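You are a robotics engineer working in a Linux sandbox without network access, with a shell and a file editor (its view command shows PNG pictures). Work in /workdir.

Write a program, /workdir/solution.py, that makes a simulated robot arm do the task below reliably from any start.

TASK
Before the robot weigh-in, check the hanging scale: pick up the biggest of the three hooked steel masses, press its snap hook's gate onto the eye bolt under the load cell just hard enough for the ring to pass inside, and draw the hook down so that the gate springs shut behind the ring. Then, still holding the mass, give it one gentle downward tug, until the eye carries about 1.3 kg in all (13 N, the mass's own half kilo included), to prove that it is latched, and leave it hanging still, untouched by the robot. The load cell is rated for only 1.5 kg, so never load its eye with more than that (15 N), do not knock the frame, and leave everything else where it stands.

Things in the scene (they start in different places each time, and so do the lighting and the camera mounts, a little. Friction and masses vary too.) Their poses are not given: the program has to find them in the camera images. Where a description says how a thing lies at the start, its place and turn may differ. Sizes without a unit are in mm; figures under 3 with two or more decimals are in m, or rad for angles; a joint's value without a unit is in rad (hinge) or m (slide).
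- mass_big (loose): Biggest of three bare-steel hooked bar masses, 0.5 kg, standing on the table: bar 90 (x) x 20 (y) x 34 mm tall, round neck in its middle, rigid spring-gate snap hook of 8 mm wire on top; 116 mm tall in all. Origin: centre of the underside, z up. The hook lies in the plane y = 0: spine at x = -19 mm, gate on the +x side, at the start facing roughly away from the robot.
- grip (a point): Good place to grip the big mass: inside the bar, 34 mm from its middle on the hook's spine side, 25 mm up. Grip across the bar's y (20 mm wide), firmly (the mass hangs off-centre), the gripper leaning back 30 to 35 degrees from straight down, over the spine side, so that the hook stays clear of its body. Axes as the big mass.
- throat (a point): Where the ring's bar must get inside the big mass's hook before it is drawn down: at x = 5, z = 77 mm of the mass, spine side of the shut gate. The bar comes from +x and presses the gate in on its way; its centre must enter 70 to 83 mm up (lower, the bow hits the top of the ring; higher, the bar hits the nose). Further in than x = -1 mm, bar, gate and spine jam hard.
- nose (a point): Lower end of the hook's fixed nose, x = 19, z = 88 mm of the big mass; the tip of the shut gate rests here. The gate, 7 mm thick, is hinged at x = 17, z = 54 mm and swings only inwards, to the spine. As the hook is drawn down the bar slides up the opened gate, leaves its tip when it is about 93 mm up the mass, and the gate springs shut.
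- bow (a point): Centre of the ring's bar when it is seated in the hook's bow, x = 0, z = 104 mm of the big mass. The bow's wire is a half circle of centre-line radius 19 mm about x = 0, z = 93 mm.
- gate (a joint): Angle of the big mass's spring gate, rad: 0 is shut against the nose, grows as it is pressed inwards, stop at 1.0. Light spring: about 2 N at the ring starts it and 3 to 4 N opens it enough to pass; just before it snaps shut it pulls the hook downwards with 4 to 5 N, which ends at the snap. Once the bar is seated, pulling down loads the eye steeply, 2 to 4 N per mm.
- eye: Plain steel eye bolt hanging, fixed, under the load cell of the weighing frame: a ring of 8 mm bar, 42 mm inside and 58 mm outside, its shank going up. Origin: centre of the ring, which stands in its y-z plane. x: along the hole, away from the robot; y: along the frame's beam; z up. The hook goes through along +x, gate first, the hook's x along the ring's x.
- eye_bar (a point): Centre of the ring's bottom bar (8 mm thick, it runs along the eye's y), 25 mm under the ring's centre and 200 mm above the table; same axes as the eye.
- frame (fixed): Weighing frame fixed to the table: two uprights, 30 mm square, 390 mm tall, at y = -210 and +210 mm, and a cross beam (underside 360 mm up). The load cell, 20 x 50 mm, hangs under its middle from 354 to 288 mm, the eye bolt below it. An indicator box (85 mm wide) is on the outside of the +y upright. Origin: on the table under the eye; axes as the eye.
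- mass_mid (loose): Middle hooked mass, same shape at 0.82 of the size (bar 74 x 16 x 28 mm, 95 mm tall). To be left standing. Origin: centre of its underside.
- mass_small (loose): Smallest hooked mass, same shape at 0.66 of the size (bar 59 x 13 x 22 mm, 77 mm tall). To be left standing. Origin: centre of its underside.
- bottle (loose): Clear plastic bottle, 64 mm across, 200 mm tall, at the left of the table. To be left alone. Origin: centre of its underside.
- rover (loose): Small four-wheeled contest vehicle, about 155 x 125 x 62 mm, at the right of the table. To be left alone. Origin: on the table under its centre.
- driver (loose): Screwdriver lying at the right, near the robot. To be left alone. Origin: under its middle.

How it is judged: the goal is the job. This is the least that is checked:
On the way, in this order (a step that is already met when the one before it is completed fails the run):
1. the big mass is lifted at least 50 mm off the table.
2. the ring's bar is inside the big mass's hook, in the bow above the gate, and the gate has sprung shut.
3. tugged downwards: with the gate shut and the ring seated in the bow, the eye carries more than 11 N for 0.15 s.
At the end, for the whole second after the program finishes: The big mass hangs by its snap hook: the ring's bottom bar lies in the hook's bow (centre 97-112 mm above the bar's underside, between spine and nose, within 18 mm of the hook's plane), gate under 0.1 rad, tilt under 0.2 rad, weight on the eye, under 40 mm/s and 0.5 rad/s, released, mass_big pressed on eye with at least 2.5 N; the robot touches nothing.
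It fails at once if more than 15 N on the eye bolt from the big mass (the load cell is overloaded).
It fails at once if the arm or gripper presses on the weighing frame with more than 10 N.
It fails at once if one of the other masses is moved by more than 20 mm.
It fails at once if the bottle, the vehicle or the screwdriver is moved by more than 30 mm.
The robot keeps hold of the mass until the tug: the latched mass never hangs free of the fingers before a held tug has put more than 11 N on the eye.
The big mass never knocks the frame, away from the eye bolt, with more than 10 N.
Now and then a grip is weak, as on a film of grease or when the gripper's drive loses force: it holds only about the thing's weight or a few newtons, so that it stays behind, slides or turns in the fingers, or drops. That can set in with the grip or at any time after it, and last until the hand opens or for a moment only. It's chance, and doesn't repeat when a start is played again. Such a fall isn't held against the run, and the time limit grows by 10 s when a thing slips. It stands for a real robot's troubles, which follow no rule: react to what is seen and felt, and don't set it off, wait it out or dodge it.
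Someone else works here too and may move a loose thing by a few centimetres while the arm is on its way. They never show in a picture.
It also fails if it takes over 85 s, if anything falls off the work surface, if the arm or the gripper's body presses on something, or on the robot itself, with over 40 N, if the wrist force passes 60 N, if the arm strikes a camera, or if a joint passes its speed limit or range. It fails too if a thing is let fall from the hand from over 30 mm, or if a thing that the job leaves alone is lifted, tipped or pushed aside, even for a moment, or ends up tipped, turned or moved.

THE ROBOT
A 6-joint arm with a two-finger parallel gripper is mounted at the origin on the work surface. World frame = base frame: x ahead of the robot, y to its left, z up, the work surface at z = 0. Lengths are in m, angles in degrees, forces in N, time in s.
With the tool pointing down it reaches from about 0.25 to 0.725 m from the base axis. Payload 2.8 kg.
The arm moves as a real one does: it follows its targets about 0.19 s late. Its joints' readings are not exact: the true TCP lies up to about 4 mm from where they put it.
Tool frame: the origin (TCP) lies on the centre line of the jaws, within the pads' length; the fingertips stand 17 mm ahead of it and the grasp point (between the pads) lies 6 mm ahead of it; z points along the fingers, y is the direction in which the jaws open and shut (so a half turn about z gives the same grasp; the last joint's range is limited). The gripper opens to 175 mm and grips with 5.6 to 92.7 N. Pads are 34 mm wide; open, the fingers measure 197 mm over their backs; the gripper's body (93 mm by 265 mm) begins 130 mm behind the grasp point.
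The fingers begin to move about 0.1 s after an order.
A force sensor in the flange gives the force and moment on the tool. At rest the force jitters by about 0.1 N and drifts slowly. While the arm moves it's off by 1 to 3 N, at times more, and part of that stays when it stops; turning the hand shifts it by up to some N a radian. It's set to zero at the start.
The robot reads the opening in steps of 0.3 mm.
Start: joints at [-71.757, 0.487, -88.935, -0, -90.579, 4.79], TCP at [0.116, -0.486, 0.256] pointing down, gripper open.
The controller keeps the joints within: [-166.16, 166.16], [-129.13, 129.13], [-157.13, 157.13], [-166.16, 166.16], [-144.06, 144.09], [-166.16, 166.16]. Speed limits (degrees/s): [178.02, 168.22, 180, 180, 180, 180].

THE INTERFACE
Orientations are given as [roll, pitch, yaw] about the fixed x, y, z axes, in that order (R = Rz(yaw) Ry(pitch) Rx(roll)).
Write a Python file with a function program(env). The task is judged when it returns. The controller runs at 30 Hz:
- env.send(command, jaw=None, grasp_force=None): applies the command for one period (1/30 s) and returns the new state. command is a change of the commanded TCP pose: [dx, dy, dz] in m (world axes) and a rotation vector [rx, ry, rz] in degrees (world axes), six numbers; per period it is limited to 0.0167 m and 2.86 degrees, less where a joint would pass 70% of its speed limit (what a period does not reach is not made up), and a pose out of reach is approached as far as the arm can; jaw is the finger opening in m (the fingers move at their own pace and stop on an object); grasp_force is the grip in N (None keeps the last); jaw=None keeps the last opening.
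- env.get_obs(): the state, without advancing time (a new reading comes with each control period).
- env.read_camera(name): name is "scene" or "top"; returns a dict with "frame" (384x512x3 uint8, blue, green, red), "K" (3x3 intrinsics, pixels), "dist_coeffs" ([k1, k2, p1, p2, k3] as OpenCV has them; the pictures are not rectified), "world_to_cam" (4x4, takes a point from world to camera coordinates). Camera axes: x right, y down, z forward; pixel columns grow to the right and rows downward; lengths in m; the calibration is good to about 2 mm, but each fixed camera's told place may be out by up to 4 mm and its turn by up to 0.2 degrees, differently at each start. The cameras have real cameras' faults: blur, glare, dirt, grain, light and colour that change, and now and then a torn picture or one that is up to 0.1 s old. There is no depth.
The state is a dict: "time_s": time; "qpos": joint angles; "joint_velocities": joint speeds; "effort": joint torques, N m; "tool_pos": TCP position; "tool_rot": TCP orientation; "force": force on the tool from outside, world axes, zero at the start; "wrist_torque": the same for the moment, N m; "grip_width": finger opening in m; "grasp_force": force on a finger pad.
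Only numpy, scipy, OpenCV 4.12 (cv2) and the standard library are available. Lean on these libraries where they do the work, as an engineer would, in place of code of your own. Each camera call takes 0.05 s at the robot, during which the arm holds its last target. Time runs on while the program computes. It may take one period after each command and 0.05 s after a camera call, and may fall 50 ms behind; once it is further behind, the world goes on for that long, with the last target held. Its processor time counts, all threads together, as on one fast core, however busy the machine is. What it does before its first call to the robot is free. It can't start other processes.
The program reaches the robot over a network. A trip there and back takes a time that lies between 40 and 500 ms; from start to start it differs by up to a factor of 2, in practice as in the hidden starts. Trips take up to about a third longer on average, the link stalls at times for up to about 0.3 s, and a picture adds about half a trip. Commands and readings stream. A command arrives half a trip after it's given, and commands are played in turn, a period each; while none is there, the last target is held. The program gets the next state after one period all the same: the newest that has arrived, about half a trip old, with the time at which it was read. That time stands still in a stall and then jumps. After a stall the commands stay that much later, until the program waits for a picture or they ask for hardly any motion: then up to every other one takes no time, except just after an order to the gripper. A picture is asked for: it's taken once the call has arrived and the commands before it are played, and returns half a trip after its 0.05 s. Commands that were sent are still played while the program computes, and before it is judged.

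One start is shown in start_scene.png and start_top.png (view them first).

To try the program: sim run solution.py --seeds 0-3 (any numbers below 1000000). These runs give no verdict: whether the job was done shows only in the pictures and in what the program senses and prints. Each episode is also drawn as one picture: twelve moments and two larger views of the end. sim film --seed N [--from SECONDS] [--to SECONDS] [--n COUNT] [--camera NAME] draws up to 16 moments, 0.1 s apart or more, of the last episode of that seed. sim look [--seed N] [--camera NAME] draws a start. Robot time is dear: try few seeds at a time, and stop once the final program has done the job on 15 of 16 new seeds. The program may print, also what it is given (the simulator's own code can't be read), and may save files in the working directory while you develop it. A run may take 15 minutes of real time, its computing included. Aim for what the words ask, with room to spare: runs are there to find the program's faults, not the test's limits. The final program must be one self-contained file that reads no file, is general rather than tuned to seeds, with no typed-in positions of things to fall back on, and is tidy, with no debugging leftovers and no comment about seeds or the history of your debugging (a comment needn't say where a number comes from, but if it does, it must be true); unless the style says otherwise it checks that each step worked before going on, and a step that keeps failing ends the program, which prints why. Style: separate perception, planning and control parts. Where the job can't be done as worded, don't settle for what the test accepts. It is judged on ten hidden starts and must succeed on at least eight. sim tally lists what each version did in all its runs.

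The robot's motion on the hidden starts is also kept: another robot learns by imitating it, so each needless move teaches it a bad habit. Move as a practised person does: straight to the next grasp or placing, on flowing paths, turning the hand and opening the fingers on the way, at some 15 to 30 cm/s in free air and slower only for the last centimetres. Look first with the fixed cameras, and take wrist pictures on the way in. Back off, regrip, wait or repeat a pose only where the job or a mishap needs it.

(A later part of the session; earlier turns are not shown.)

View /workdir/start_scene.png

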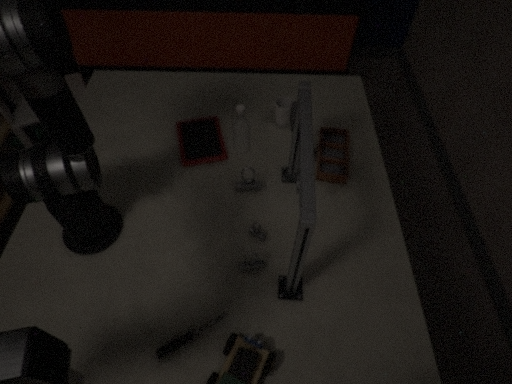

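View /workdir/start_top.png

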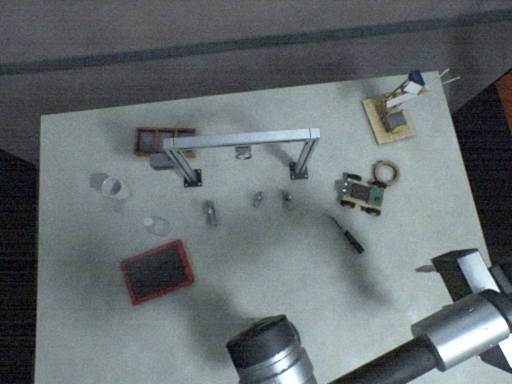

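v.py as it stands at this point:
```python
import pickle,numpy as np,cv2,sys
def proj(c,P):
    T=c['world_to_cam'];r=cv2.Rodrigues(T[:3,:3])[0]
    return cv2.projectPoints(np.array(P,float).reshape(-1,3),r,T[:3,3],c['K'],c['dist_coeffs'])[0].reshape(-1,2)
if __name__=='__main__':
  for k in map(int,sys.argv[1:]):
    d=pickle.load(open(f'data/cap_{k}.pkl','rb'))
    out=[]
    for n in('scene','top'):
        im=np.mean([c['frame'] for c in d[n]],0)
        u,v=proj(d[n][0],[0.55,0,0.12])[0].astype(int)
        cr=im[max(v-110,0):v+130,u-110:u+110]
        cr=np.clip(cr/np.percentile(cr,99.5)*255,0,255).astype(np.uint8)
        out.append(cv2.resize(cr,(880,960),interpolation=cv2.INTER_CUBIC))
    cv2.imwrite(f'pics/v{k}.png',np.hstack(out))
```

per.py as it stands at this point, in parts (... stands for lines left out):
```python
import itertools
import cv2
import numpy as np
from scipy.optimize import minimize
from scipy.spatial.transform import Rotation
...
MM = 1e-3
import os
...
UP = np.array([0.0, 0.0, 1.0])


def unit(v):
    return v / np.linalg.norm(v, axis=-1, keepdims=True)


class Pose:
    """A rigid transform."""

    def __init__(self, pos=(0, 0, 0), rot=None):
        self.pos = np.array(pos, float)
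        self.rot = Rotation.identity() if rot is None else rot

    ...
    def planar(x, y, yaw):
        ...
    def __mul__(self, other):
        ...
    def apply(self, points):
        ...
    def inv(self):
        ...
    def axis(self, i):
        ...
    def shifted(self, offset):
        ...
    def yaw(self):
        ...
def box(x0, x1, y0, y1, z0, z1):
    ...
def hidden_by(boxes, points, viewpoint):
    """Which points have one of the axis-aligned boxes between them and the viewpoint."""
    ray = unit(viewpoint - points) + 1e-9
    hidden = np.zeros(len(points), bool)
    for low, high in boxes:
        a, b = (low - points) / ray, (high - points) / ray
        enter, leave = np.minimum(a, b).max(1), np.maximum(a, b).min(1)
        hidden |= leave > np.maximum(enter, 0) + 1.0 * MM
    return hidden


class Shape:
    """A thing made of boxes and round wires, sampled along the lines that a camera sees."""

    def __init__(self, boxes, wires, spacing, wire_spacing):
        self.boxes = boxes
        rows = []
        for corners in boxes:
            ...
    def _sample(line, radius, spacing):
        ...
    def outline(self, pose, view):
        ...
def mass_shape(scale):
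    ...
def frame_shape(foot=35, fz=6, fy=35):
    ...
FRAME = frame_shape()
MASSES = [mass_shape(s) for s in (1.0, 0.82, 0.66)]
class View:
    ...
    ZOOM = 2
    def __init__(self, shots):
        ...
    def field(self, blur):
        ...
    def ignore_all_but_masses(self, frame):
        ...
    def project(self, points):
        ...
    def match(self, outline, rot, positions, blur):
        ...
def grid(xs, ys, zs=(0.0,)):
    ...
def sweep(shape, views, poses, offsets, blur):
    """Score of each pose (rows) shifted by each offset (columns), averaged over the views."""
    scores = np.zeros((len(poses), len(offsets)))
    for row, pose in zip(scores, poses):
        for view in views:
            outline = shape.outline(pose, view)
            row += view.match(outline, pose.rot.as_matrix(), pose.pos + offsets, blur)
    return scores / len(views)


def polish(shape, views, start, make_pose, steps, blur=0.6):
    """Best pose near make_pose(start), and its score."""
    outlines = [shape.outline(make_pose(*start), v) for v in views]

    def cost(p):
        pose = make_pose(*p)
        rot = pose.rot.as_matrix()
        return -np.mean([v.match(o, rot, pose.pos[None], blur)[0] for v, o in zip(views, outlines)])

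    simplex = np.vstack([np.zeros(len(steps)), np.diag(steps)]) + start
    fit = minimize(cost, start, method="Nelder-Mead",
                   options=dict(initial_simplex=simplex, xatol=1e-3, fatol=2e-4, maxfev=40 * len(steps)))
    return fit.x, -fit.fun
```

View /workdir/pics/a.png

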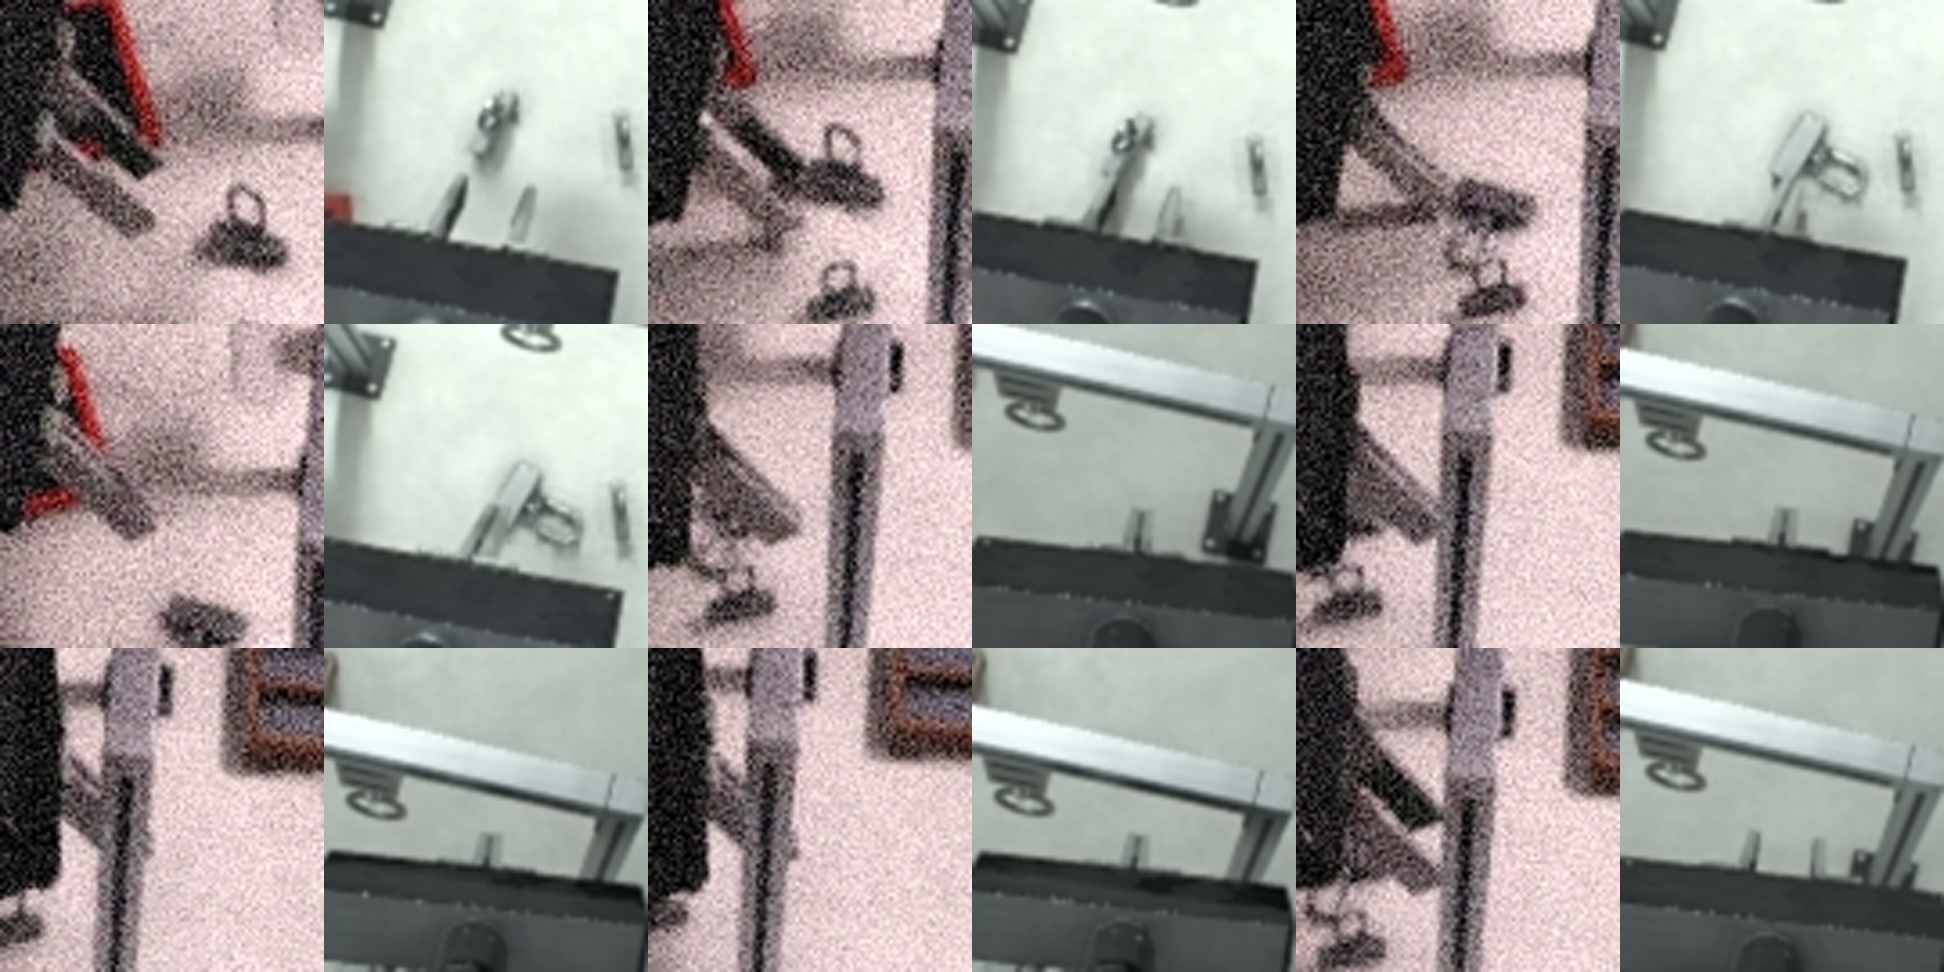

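```bash
cd /workdir; cat > solution.py <<'E'
"""Hang the biggest hooked mass on the load cell's eye and prove the latch with one tug.

Perception matches edge models of the frame and the masses to the two fixed cameras.
Planning turns the poses found into hand poses and curved paths.
Control follows them and feels the gate, the tug and the release with the wrist sensor.
Units are m, rad, N and s.
"""
import itertools
from collections import deque, namedtuple

import cv2
import numpy as np
from scipy.interpolate import BPoly
from scipy.optimize import minimize
from scipy.spatial.transform import Rotation

cv2.setNumThreads(1)

MM = 1e-3
UP = np.array([0.0, 0.0, 1.0])
PERIOD = 1 / 30


class Failure(Exception):
    """The job cannot go on."""


class Mishap(Exception):
    """A step went wrong and may be tried again."""


# ------------------------------------------------------------------ geometry

def unit(v):
    return v / np.linalg.norm(v, axis=-1, keepdims=True)


def grid(xs, ys, zs=(0.0,)):
    return np.stack(np.meshgrid(xs, ys, zs, indexing="ij"), -1).reshape(-1, 3)


def span(half, step):
    count = round(half / step)
    return np.arange(-count, count + 1) * step


def box(x0, x1, y0, y1, z0, z1):
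    """Lowest and highest corner of a box whose limits are given in mm."""
    return np.array([[x0, y0, z0], [x1, y1, z1]], float) * MM


class Pose:
    """A rigid transform."""

    def __init__(self, pos=(0, 0, 0), rot=None):
        self.pos = np.array(pos, float)
        self.rot = Rotation.identity() if rot is None else rot

    @staticmethod
    def planar(x, y, yaw):
        return Pose((x, y, 0), Rotation.from_rotvec(UP * yaw))

    @staticmethod
    def pitched(pos, angle):
        return Pose(pos, Rotation.from_rotvec([0, angle, 0]))

    def __mul__(self, other):
        return Pose(self.apply(other.pos), self.rot * other.rot)

    def apply(self, points):
        return self.rot.apply(points) + self.pos

    def inv(self):
        return Pose(-self.rot.inv().apply(self.pos), self.rot.inv())

    def axis(self, i):
        return self.rot.as_matrix()[:, i]

    def shifted(self, offset):
        return Pose(self.pos + offset, self.rot)

    @property
    def yaw(self):
        y = self.axis(1)
        return np.arctan2(-y[0], y[1])


# ---------------------------------------------------------------- perception

def hidden_by(boxes, points, viewpoint):
    """Which points have one of the boxes between them and the viewpoint."""
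    ray = unit(viewpoint - points) + 1e-9
    hidden = np.zeros(len(points), bool)
    for low, high in boxes:
        a, b = (low - points) / ray, (high - points) / ray
        enter, leave = np.minimum(a, b).max(1), np.maximum(a, b).min(1)
        hidden |= leave > np.maximum(enter, 0) + MM
    return hidden


Outline = namedtuple("Outline", "points across dark_inside part_means part_weights")


class Shape:
    """A thing made of boxes and round wires, sampled along the lines that a camera sees."""

    def __init__(self, boxes, wire, wire_radius, spacing, wire_spacing):
        self.boxes = boxes
        rows = self._sample(wire, wire_radius, wire_spacing)
        for corners, along in itertools.product(boxes, range(3)):
            across = [i for i in range(3) if i != along]
            for sides in itertools.product((0, 1), repeat=2):
                ends = corners.copy()
                ends[:, across] = corners[sides, across]
                rows += self._sample(ends, 0.0, spacing)
        rows = np.array(rows)
        self.points, self.tangents, self.radii = rows[:, :3], rows[:, 3:6], rows[:, 6]

    @staticmethod
    def _sample(line, radius, spacing):
        steps = np.diff(line, axis=0)
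        arc = np.r_[0, np.cumsum(np.linalg.norm(steps, axis=1))]
        count = max(1, round(arc[-1] / spacing))
        rows = []
        for s in (np.arange(count) + 0.5) * arc[-1] / count:
            i = np.searchsorted(arc, s) - 1
            rows.append(np.r_[line[i] + unit(steps[i]) * (s - arc[i]), unit(steps[i]), radius])
        return rows

    def outline(self, pose, view):
        """The visible edges in the thing's own axes, grouped into parts by kind and direction."""
        viewpoint = pose.inv().apply(view.centre)
        across = np.cross(self.tangents, unit(viewpoint - self.points))
        seen = (np.linalg.norm(across, axis=1) > 0.35) & ~hidden_by(self.boxes, self.points, viewpoint)
        points, across, radii = self.points[seen], unit(across[seen]), self.radii[seen]
        wire = radii > 0
        flank = across[wire] * radii[wire, None]
        points = np.vstack([points[~wire], points[wire] + flank, points[wire] - flank])
        across = np.vstack([across[~wire], across[wire], -across[wire]])
        dark_inside = np.arange(len(points)) >= (~wire).sum()
        part = 2 * dark_inside + (np.abs(across[:, 0]) > 0.7)
        members = (part[:, None] == np.unique(part)).astype(np.float32)
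        count = members.sum(0)
        return Outline(points, across, dark_inside, members / count, count**0.5 / (count**0.5).sum())


def mass_shape(scale):
    turn = np.linspace(0, np.pi, 13)
    bow = np.c_[19 * np.cos(turn), 0 * turn, 93 + 19 * np.sin(turn)]
    hook = np.vstack([[[0, 0, 45], [17, 0, 54], [19, 0, 88]], bow, [[-19, 0, 56], [0, 0, 45]]])
    size = MM * scale
    return Shape([box(-45, 45, -10, 10, 0, 34) * scale], hook * size, 4 * size, 7 * size, 5 * size)


def frame_shape():
    turn = np.linspace(0, 2 * np.pi, 25)
    ring = np.c_[0 * turn, 25 * np.sin(turn), 225 + 25 * np.cos(turn)] * MM
    boxes = [box(-15, 15, -225, 225, 360, 390), box(-10, 10, -25, 25, 288, 354)]
    for y in (-210, 210):
        boxes += [box(-15, 15, y - 15, y + 15, 6, 360), box(-35, 35, y - 35, y + 35, 0, 6)]
    return Shape(boxes, ring, 4 * MM, 12 * MM, 6 * MM)


def hand_boxes(opening):
    """The gripper's body and fingers in the tool frame."""
    inner = opening / MM / 2
    return [box(-46, 46, -132, 132, -200, -124),
            box(-17, 17, inner, inner + 11, -124, 17), box(-17, 17, -inner - 11, -inner, -124, 17)]


FRAME = frame_shape()
MASSES = [mass_shape(scale) for scale in (1.0, 0.82, 0.66)]
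BIG_MASS = MASSES[0]


class View:
    """Pictures from one camera, merged, rectified, enlarged and turned into an edge field."""

    ZOOM = 2

    def __init__(self, shots):
        colour = np.mean([shot["frame"] for shot in shots], axis=0, dtype=np.float32)
        lens, to_camera = np.array(shots[0]["K"], float), np.array(shots[0]["world_to_cam"], float)
        zoomed = np.diag([self.ZOOM, self.ZOOM, 1.0]) @ lens
        size = (colour.shape[1] * self.ZOOM, colour.shape[0] * self.ZOOM)
        distortion = np.array(shots[0]["dist_coeffs"], float)
        maps = cv2.initUndistortRectifyMap(lens, distortion, None, zoomed, size, cv2.CV_32FC1)
        grey = cv2.cvtColor(colour, cv2.COLOR_BGR2GRAY)
        self.grey = cv2.remap(grey, *maps, cv2.INTER_CUBIC, borderMode=cv2.BORDER_REPLICATE)
        self.coloured = cv2.remap(self._coloured(colour), *maps, cv2.INTER_NEAREST)
        self.ignored = np.zeros_like(self.coloured)
        self.matrix = zoomed @ to_camera[:3]
        self.centre = np.linalg.inv(to_camera)[:3, 3]
        self._fields = {}

    @staticmethod
    def _middle(picture):
        rows, columns = picture.shape[:2]
        return picture[rows // 4:-rows // 4:4, columns // 4:-columns // 4:4]

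    def _coloured(self, colour):
        """Where the hue is too far from the table's to be bare steel."""
        tint = cv2.GaussianBlur(colour, (0, 0), 1.2) + 3
        tint /= tint.mean(2, keepdims=True)
        away = np.linalg.norm(tint - np.median(self._middle(tint), axis=(0, 1)), axis=2)
        return cv2.dilate((away > 0.25).astype(np.uint8), np.ones((5, 5)))

    def correct(self, error):
        """Allow for a camera that sees everything shifted by error."""
        self.matrix[:, 3] += self.matrix[:, :3] @ error
        self.centre = self.centre - error

    def ignore(self, solids):
        """Blank coloured things and the given (boxes, pose) pairs."""
        for boxes, pose in solids:
            for low, high in boxes:
                corners = self.project(pose.apply(grid(*zip(low, high))))
                cv2.fillConvexPoly(self.ignored, cv2.convexHull(np.rint(corners).astype(np.int32)), 1)
        self.ignored = cv2.dilate(self.ignored, np.ones((7, 7))) | self.coloured
        self._fields = {}

    def project(self, points):
        flat = np.asarray(points, np.float32).reshape(-1, 1, 3)
        return cv2.perspectiveTransform(flat, self.matrix).reshape(*np.shape(points)[:-1], 2)

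    def field(self, blur):
        """Brightness gradient relative to the contrast around it, so that faint edges count too."""
        if blur not in self._fields:
            smooth = np.log(np.maximum(cv2.GaussianBlur(self.grey, (0, 0), blur * self.ZOOM), 0) + 5)
            gx, gy = (cv2.Sobel(smooth, cv2.CV_32F, *order) for order in ((1, 0), (0, 1)))
            energy = gx * gx + gy * gy
            grain = max(2.5 * np.sqrt(np.median(self._middle(energy))), 0.05)
            contrast = np.sqrt(cv2.GaussianBlur(energy, (0, 0), 2.5 * self.ZOOM)) + grain
            contrast[self.ignored > 0] = np.inf
            self._fields[blur] = cv2.merge([gx / contrast, gy / contrast])
        return self._fields[blur]

    def match(self, outline, rot, positions, blur):
        """Edge evidence for an outline at each position; it is high only if all parts show."""
        points, across = outline.points @ rot.T, outline.across @ rot.T
        middle = points + positions.mean(0)
        normal = unit(self.project(middle + across * MM) - self.project(middle))
        pixels = self.project(points.astype(np.float32) + positions[:, None].astype(np.float32))
        slope = cv2.remap(self.field(blur), pixels, None, cv2.INTER_LINEAR)
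        over = slope[..., 0] * normal[:, 0] + slope[..., 1] * normal[:, 1]
        along = slope[..., 0] * normal[:, 1] - slope[..., 1] * normal[:, 0]
        over = np.where(outline.dark_inside, np.maximum(over, -0.3 * over), np.abs(over))
        parts = (over - 0.6 * np.abs(along)) @ outline.part_means
        return np.log1p(np.maximum(parts, -0.1) / 0.4) @ outline.part_weights


Fit = namedtuple("Fit", "pose score")


def sweep(shape, views, poses, offsets, blur=0.8):
    """Score of each pose (rows) shifted by each offset (columns), averaged over the views."""
    return np.array([np.mean([view.match(shape.outline(pose, view), pose.rot.as_matrix(),
                                         pose.pos + offsets, blur) for view in views], axis=0)
                     for pose in poses])


def best_of(shape, views, poses, offsets, blur=0.8):
    scores = sweep(shape, views, poses, offsets, blur)
    row, column = np.unravel_index(scores.argmax(), scores.shape)
    return Fit(poses[row].shifted(offsets[column]), scores.max())


def polish(shape, views, start, nudge, steps):
    """The best match of the form start * nudge(*p) for small p."""
    outlines = [shape.outline(start, view) for view in views]

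    def cost(p):
        pose = start * nudge(*p)
        rot = pose.rot.as_matrix()
        return -np.mean([view.match(outline, rot, pose.pos[None], 0.6)[0]
                         for view, outline in zip(views, outlines)])

    simplex = np.vstack([np.zeros(len(steps)), np.diag(steps)])
    found = minimize(cost, simplex[0], method="Nelder-Mead",
                     options=dict(initial_simplex=simplex, xatol=1e-3, fatol=5e-4, maxfev=25 * len(steps)))
    return Fit(start * nudge(*found.x), -found.fun)


def fit_upright(shape, views, near, reach, turn):
    """Best upright pose within reach (m) and turn (rad) of near."""
    turned = [near * Pose.planar(0, 0, angle) for angle in span(turn, turn / 3)]
    steps = span(reach, 2 * MM)
    rough = best_of(shape, views, turned, grid(steps, steps), 0.6)
    return polish(shape, views, rough.pose, Pose.planar, [MM, MM, turn / 6])


class Eyes:
    """Finds the frame and the masses; both cameras are aligned on the frame."""

    FRAME_ZONE = np.array([0.62, 0, 0]) + grid(span(0.16, 0.008), span(0.21, 0.014))
    MASS_ZONE = np.array([0.48, 0, 0]) + grid(span(0.14, 0.005), span(0.28, 0.005))
    LEAST_FRAME_SCORE = 0.8
    LEAST_MASS_SCORE = 0.5

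    def __init__(self, env):
        self.env = env
        self.frame = None
        self.errors = None

    def _views(self, count):
        return [View([self.env.read_camera(name) for _ in range(shots)])
                for name, shots in (("scene", count + 1), ("top", count))]

    def _prepare(self, views, solids):
        for view, error in zip(views, self.errors):
            view.correct(error)
            view.ignore([(FRAME.boxes, self.frame)] + solids)
        return views

    def look(self, hand, opening, count=1):
        """Fresh views in which the frame and the hand are blanked."""
        return self._prepare(self._views(count), [(hand_boxes(opening), hand)])

    def find_frame(self):
        """Locate the frame and return the views, ready for finding the masses."""
        scene, top = views = self._views(2)
        turned = [Pose.planar(0, 0, angle) for angle in np.radians(span(28, 2))]
        centre = self.FRAME_ZONE.mean(0)
        rough = best_of(FRAME, [top], [pose.shifted(centre) for pose in turned], self.FRAME_ZONE - centre, 1.2)
        from_top = fit_upright(FRAME, [top], rough.pose, 12 * MM, 0.03)
        from_side = fit_upright(FRAME, [scene], from_top.pose, 14 * MM, 0.012)
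        if from_top.score < self.LEAST_FRAME_SCORE:
            raise Mishap("the weighing frame cannot be seen")
        middle = (from_side.pose.pos + from_top.pose.pos) / 2
        self.frame = Pose(middle, from_top.pose.rot)
        self.errors = [from_side.pose.pos - middle, from_top.pose.pos - middle]
        return self._prepare(views, [])

    def find_masses(self, views):
        """Fits of the standing masses, biggest first, chosen together so that no two share a place."""
        centre = self.MASS_ZONE.mean(0)
        offsets = self.MASS_ZONE - centre
        turned = [Pose.planar(*centre[:2], angle) for angle in np.radians(span(45, 15))]
        options = []
        for shape in MASSES:
            scores = sweep(shape, views, turned, offsets)
            fits = []
            for _ in range(3):
                row, column = np.unravel_index(scores.argmax(), scores.shape)
                fits.append(fit_upright(shape, views, turned[row].shifted(offsets[column]), 8 * MM, 0.2))
                scores[:, np.linalg.norm(offsets - offsets[column], axis=1) < 0.04] = -np.inf
            options.append(fits)

        def worth(fits):
            clashes = sum(np.linalg.norm(a.pose.pos - b.pose.pos) < 0.04 for a, b in itertools.combinations(fits, 2))
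            return sum(fit.score for fit in fits) - clashes

        return max(itertools.product(*options), key=worth)

    def confirm_mass(self, views, expected):
        """The big mass's fit if it still stands where expected, else None."""
        turned = [expected * Pose.planar(0, 0, angle) for angle in span(0.4, 0.2)]
        rough = best_of(BIG_MASS, views, turned, grid(span(0.044, 0.004), span(0.044, 0.004)))
        fit = fit_upright(BIG_MASS, views, rough.pose, 6 * MM, 0.15)
        stayed = np.linalg.norm(fit.pose.pos - expected.pos) < 12 * MM
        return fit if stayed and fit.score > self.LEAST_MASS_SCORE else None

    def find_held(self, views, expected):
        """The held mass's fit: level, and shifted only by the arm's and the cameras' errors."""
        offsets = expected.rot.apply(grid(span(0.012, 0.002), span(0.012, 0.002)))
        rough = best_of(BIG_MASS, views, [expected], offsets, 0.6)
        return polish(BIG_MASS, views, rough.pose, lambda x, y: Pose((x, y, 0)), [MM, MM])


# ------------------------------------------------------------------ planning

LEAN = np.radians(33)
GRIP_POINT = np.array([-34, 0, 25]) * MM
PAD_CENTRE = np.array([0, 0, 6]) * MM
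GRASP = Pose(GRIP_POINT, Rotation.from_euler("xy", [np.pi, -LEAN])) * Pose(-PAD_CENTRE)
EYE_BAR_HEIGHT = 200 * MM
BAR_WIDTH = 20 * MM
OPENING = 56 * MM

# Places of the ring's bar in the mass's x-z plane on its way into the hook.
CLEAR = (62 * MM, 76.5 * MM)
AT_GATE = (32 * MM, 76.5 * MM)
THROAT = (5 * MM, 76.5 * MM)
PAST_GATE = (3 * MM, 98 * MM)
BOW = (0.0, 104 * MM)


def mass_at_eye(frame, place):
    """The upright mass's pose that brings the ring's bar to the given place in its hook."""
    return frame * Pose((-place[0], 0, EYE_BAR_HEIGHT - place[1]))


def backed_off(hand, distance):
    return hand * Pose((0, 0, -distance))


def reach_bends(start, goal):
    """Bezier handles that swing the hand round the base and bring it down on the goal."""
    way = np.linalg.norm(goal.pos - start.pos)
    round_base = unit(np.cross(UP, start.pos))
    round_base *= np.sign(round_base @ (goal.pos - start.pos))
    return [start.pos + 0.35 * way * round_base, goal.pos + min(0.4 * way, 0.16) * unit(UP - goal.axis(2))]


def carry_bends(start, goal, frame):
    """Bezier handles that lift the mass over its neighbours and keep it short of the uprights."""
    ahead = frame.axis(0)
    depth = min((start.pos - goal.pos) @ ahead, -35 * MM)
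    above = np.r_[start.pos[:2], goal.pos[2] + 10 * MM]
    above += ahead * (depth - (start.pos - goal.pos) @ ahead)
    return [np.r_[start.pos[:2], goal.pos[2]], above, above, goal.pos + ahead * depth + UP * 10 * MM]


def trajectory(start, goal, speed, bends=(), acceleration=0.6, turn_rate=1.0):
    """Poses, one per period, along a Bezier curve with smooth ramps of speed at both ends."""
    curve = BPoly(np.array([start.pos, *bends, goal.pos])[:, None], [0, 1])
    dense = curve(np.linspace(0, 1, 200))
    arc = np.r_[0, np.cumsum(np.linalg.norm(np.diff(dense, axis=0), axis=1))] + np.arange(200) * 1e-9
    turn = (goal.rot * start.rot.inv()).as_rotvec()
    cruise = max(arc[-1] / speed, np.linalg.norm(turn) / turn_rate, PERIOD)
    ramp = np.clip(1.5 * arc[-1] / cruise / acceleration, 0.15, None)
    pace = np.convolve(np.ones(int(np.ceil(cruise / PERIOD))), np.hanning(round(ramp / PERIOD) + 2)[1:-1])
    shares = np.cumsum(pace) / pace.sum()
    points = np.transpose([np.interp(shares * arc[-1], arc, column) for column in dense.T])
    return [Pose(point, Rotation.from_rotvec(turn * share) * start.rot) for point, share in zip(points, shares)]


# ------------------------------------------------------------------- control

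class Arm:
    """Streams targets and keeps the recent readings."""

    def __init__(self, env):
        self.env = env
        self.states = deque([env.get_obs()], maxlen=60)
        self.target = self.pose

    @property
    def pose(self):
        state = self.states[-1]
        return Pose(state["tool_pos"], Rotation.from_euler("xyz", state["tool_rot"], degrees=True))

    @property
    def opening(self):
        return self.states[-1]["grip_width"]

    @property
    def time(self):
        return self.states[-1]["time_s"]

    def mean(self, key, count):
        return np.mean([state[key] for state in list(self.states)[-count:]], axis=0)

    def step(self, target=None, **gripper):
        target = target or self.target
        turn = (target.rot * self.target.rot.inv()).as_rotvec(degrees=True)
        state = self.env.send(np.r_[target.pos - self.target.pos, turn], **gripper)
        self.target = target
        if state["time_s"] > self.time:
            self.states.append(state)

    def move(self, goal, speed, bends=(), stop=None, **gripper):
        """Go to the goal; False if stop() ended the move first."""
        for target in trajectory(self.target, goal, speed, bends):
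            self.step(target, **gripper)
            if stop and stop():
                return False
        return True

    def hold(self, seconds, **gripper):
        """Keep the target until the readings have advanced by this long."""
        end = self.time + seconds
        while self.time < end:
            self.step(**gripper)

    def settle(self, tolerance=0.3 * MM):
        """Wait until the hand has caught up with its target and stands still."""
        end = self.time + 1.5
        while self.time < end:
            self.step()
            recent = np.array([state["tool_pos"] for state in list(self.states)[-4:]])
            if np.ptp(recent, axis=0).max() < tolerance and np.linalg.norm(recent[-1] - self.target.pos) < 3 * MM:
                return

    def slide_jaws(self, start, end, speed, **gripper):
        for jaw in np.linspace(start, end, max(2, round(abs(end - start) / speed / PERIOD))):
            self.step(jaw=jaw, **gripper)
E
cat > wrap.py <<'E'

import pickle as _pk, os as _os
class _Log:
    def __init__(s,env): s.e=env; s.log=[]; s.pics=[]; s.cmd=None; s.notes=[]
    def get_obs(s):
        o=s.e.get_obs()
        if s.cmd is None: s.cmd=np.array(o['tool_pos'])
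        return o
    def send(s,c,**k):
        import sys
        f=sys._getframe(1);t=[]
        while f and len(t)<6:
            if f.f_code.co_name not in('step','program','_program'):t.append(f.f_code.co_name)
            if f.f_code.co_name=='program':break
            f=f.f_back
        o=s.e.send(c,**k); s.cmd=s.cmd+c[:3]; s.log.append(dict(o,cmd=s.cmd,tag='/'.join(t[:2][::-1]))); return o
    def read_camera(s,n):
        c=s.e.read_camera(n); s.pics.append((len(s.log),n,c)); return c
_program=program
def program(env):
    L=_Log(env)
    try: _program(L)
    finally:
        key='%05d'%(int(abs(L.pics[0][2]['world_to_cam'][0,1])*1e7)%100000)
        print('LOG',key); _pk.dump((L.log,L.pics),open('data/run_%s.pkl'%key,'wb'))
E
cat > e2t.py <<'E'
def program(env):
    arm=Arm(env);eyes=Eyes(env)
    fits=eyes.find_masses(eyes.find_frame());m=fits[0].pose;F=eyes.frame
    print(F.pos,F.yaw,eyes.errors,[(f.pose.pos,f.score) for f in fits])
    pre=backed_off(m*GRASP,.06)
    arm.move(pre,.3,reach_bends(arm.target,pre),jaw=OPENING);arm.settle(1e-3)
    v=eyes.look(arm.pose,arm.opening);f=eyes.confirm_mass(v,m);print(f and (f.pose.pos-m.pos,f.score))
    m=(f or eyes.find_masses(v)[0]).pose
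    arm.move(m*GRASP,.1);arm.slide_jaws(OPENING,.012,.07,grasp_force=80);arm.hold(.3,jaw=0)
    inhand=arm.pose.inv()*m*Pose((0,0,0)); h=arm.pose
    inhand.pos[1]=0
    def lift():
        g=mass_at_eye(F,CLEAR)*inhand.inv()
        arm.move(g,.2,carry_bends(arm.target,g,F));arm.settle()
    lift()
    ex=arm.pose*inhand;v=eyes.look(arm.pose,arm.opening,2);f=eyes.find_held(v,ex);print((ex.inv()*f.pose).pos,f.score,[(ex.inv()*eyes.find_held([w],ex).pose).pos for w in v])
    inhand=arm.pose.inv()*f.pose
    at=lambda p:mass_at_eye(F,p)*inhand.inv()
    arm.hold(.4);b=arm.mean('force',10);ov=lambda n:(lambda:np.linalg.norm(arm.mean('force',2)-b)>n)
    arm.move(at(AT_GATE),.05)
    def ins(): arm.move(at(THROAT),.012,stop=ov(8));arm.hold(.5)
    def draw(): arm.move(at(PAST_GATE),.01,stop=ov(9));arm.hold(.5)
    def tug(): arm.move(at((0,.114)),.003,stop=ov(10.5));arm.hold(.8)
    def ease(): arm.move(arm.target.shifted(UP*.005),.002,stop=lambda:(arm.mean('force',2)-b)[2]<6.5);arm.hold(.8)
    def rel(): arm.slide_jaws(.019,.05,.03);arm.hold(.3);arm.move(backed_off(arm.target,.08),.15);arm.hold(.5)
    ins();draw();tug();ease();rel()
    _pk.dump((F.pos,F.yaw,at((0,0)).pos,b),open('data/e2_%d.pkl'%round(F.pos[0]*1e4),'wb'))
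    for i in range(3):eyes.look(arm.pose,arm.opening)
E
cat solution.py e2t.py wrap.py > e2.py; sim run e2.py --seeds 1,7
```

```text
seed 1: ran (29.07 s, 1.32 s of it while the program computed)
  peaks (forces smoothed over 0.04 s; joint_speed as a share of its limit): {'wrist_N': 9.66, 'joint_speed': 0.39}
  printed:
    [0.65655102 0.08830627 0.        ] 0.13143102272014578 [array([ 0.00101034, -0.00342679,  0.        ]), array([-0.00101034,  0.00342679,  0.        ])] [(array([0.48014802, 0.05119423, 0.        ]), np.float64(0.9146515130996704)), (array([ 0.49813207, -0.13733108,  0.        ]), np.float64(0.8046174645423889)), (array([0.47698531, 0.15378621, 0.        ]), np.float64(0.9685916900634766))]
    (array([ 9.32049481e-05, -2.68879603e-04,  0.00000000e+00]), np.float64(0.8195594549179077))
    [-0.00060937  0.00153125  0.        ] 0.6750224828720093 [array([0., 0., 0.]), array([-0.00092245,  0.00210968,  0.        ])]
    LOG 66614
seed 7: ran (29.29 s, 1.34 s of it while the program computed)
  peaks (forces smoothed over 0.04 s; joint_speed as a share of its limit): {'wrist_N': 10.21, 'joint_speed': 0.43}
  printed:
    [0.60249393 0.11828035 0.        ] -0.12529493941080386 [array([0.00052086, 0.0008094 , 0.        ]), array([-0.00052086, -0.0008094 ,  0.        ])] [(array([ 0.48547433, -0.18915321,  0.        ]), np.float64(0.7837021350860596)), (array([0.49562002, 0.16182342, 0.        ]), np.float64(0.7094776630401611)), (array([0.49195867, 0.0248398 , 0.        ]), np.float64(0.8948276042938232))]
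    (array([0.00098044, 0.00025515, 0.        ]), np.float64(0.6914646029472351))
    [ 6.57812500e-03 -2.46875000e-03 -1.38777878e-17] 0.578677773475647 [array([ 6.65625000e-03, -4.54687500e-03, -1.38777878e-17]), array([ 0.00539062, -0.00203125,  0.        ])]
    LOG 59705
seed 1 drawn, picture: /workdir/pics/film_23_1.png
seed 7 drawn, picture: /workdir/pics/film_23_7.png
2 run
```

View /workdir/pics/film_23_1.png

```bash
cd /workdir; cat > plot.py <<'E'
import pickle,numpy as np,cv2,sys
from v import proj
def plot(key,t0=0,t1=99,W=1900):
    log,pics=pickle.load(open(f'data/run_{key}.pkl','rb'))
    log=[s for s in log if t0<=s['time_s']<=t1];t=np.array([s['time_s'] for s in log]);g=lambda k:np.array([s[k] for s in log])
    X=lambda t_:(50+(t_-t[0])/(t[-1]-t[0])*(W-60))
    def panel(ys,H,step):
        im=np.full((H,W,3),255,np.uint8);lo,hi=ys.min(),ys.max()+1e-6;Y=lambda y:H-8-(y-lo)/(hi-lo)*(H-16)
        while (hi-lo)/step>H/16: step*=2
        for y in np.arange(np.ceil(lo/step)*step,hi,step):
            cv2.line(im,(50,int(Y(y))),(W,int(Y(y))),(220,)*3);cv2.putText(im,'%g'%round(y,2),(2,int(Y(y))+4),0,.4,(0,0,0))
        for x in np.arange(np.ceil(t[0]),t[-1]): cv2.line(im,(int(X(x)),0),(int(X(x)),H),(220,)*3);cv2.putText(im,'%d'%x,(int(X(x)),H-2),0,.4,(0,0,0))
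        for y,c in zip(ys.T,[(0,0,255),(0,160,0),(255,0,0),(0,0,0)]): cv2.polylines(im,[np.c_[X(t),Y(y)].astype(np.int32)],False,c,1,cv2.LINE_AA)
        return im
    a=panel(g('force'),360,1);p=None;n=0
    for s in log:
        if s['tag']!=p: p=s['tag'];n+=1;x=int(X(s['time_s']));cv2.line(a,(x,0),(x,60),(0,120,255));cv2.putText(a,p,(x,12+12*(n%5)),0,.38,(0,0,0))
    P=g('tool_pos');i=len(P)*2//3
    return np.vstack([a,panel(g('wrist_torque'),150,.25),panel(np.clip((P-P[i])*1e3,-45,45),220,5),panel(np.c_[g('grip_width')*1e3,g('grasp_force')].clip(0,95),90,20)])
def looks(key,half=50,z=3):
    log,pics=pickle.load(open(f'data/run_{key}.pkl','rb'));o=[]
    for i in sorted({p[0] for p in pics}-{0}):
        r=[]
        for n in('scene','top'):
            c=[p[2] for p in pics if p[:2]==(i,n)]
            im=np.mean([x['frame'] for x in c],0,dtype=np.float32);u,v=proj(c[0],log[i-1]['tool_pos']+[.04,0,0])[0]
            cr=cv2.getRectSubPix(im,(2*half,2*half),(u,v));r.append(cv2.resize(np.clip(cr/np.percentile(cr,99.5)*255,0,255).astype(np.uint8),None,fx=z,fy=z,interpolation=cv2.INTER_CUBIC))
        o.append(np.vstack(r))
    return np.hstack(o)
if __name__=='__main__':
    ks=sys.argv[1].split(',');a=[float(x) for x in sys.argv[2:]]
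    cv2.imwrite('pics/p.png',np.vstack([plot(k,*a) for k in ks]))
    L=[looks(k) for k in ks];w=max(l.shape[1] for l in L)
    cv2.imwrite('pics/l.png',np.vstack([np.pad(l,((0,0),(0,w-l.shape[1]),(0,0))) for l in L]))
E
python3 plot.py 66614,59705 5
```

View /workdir/pics/p.png

View /workdir/pics/l.png

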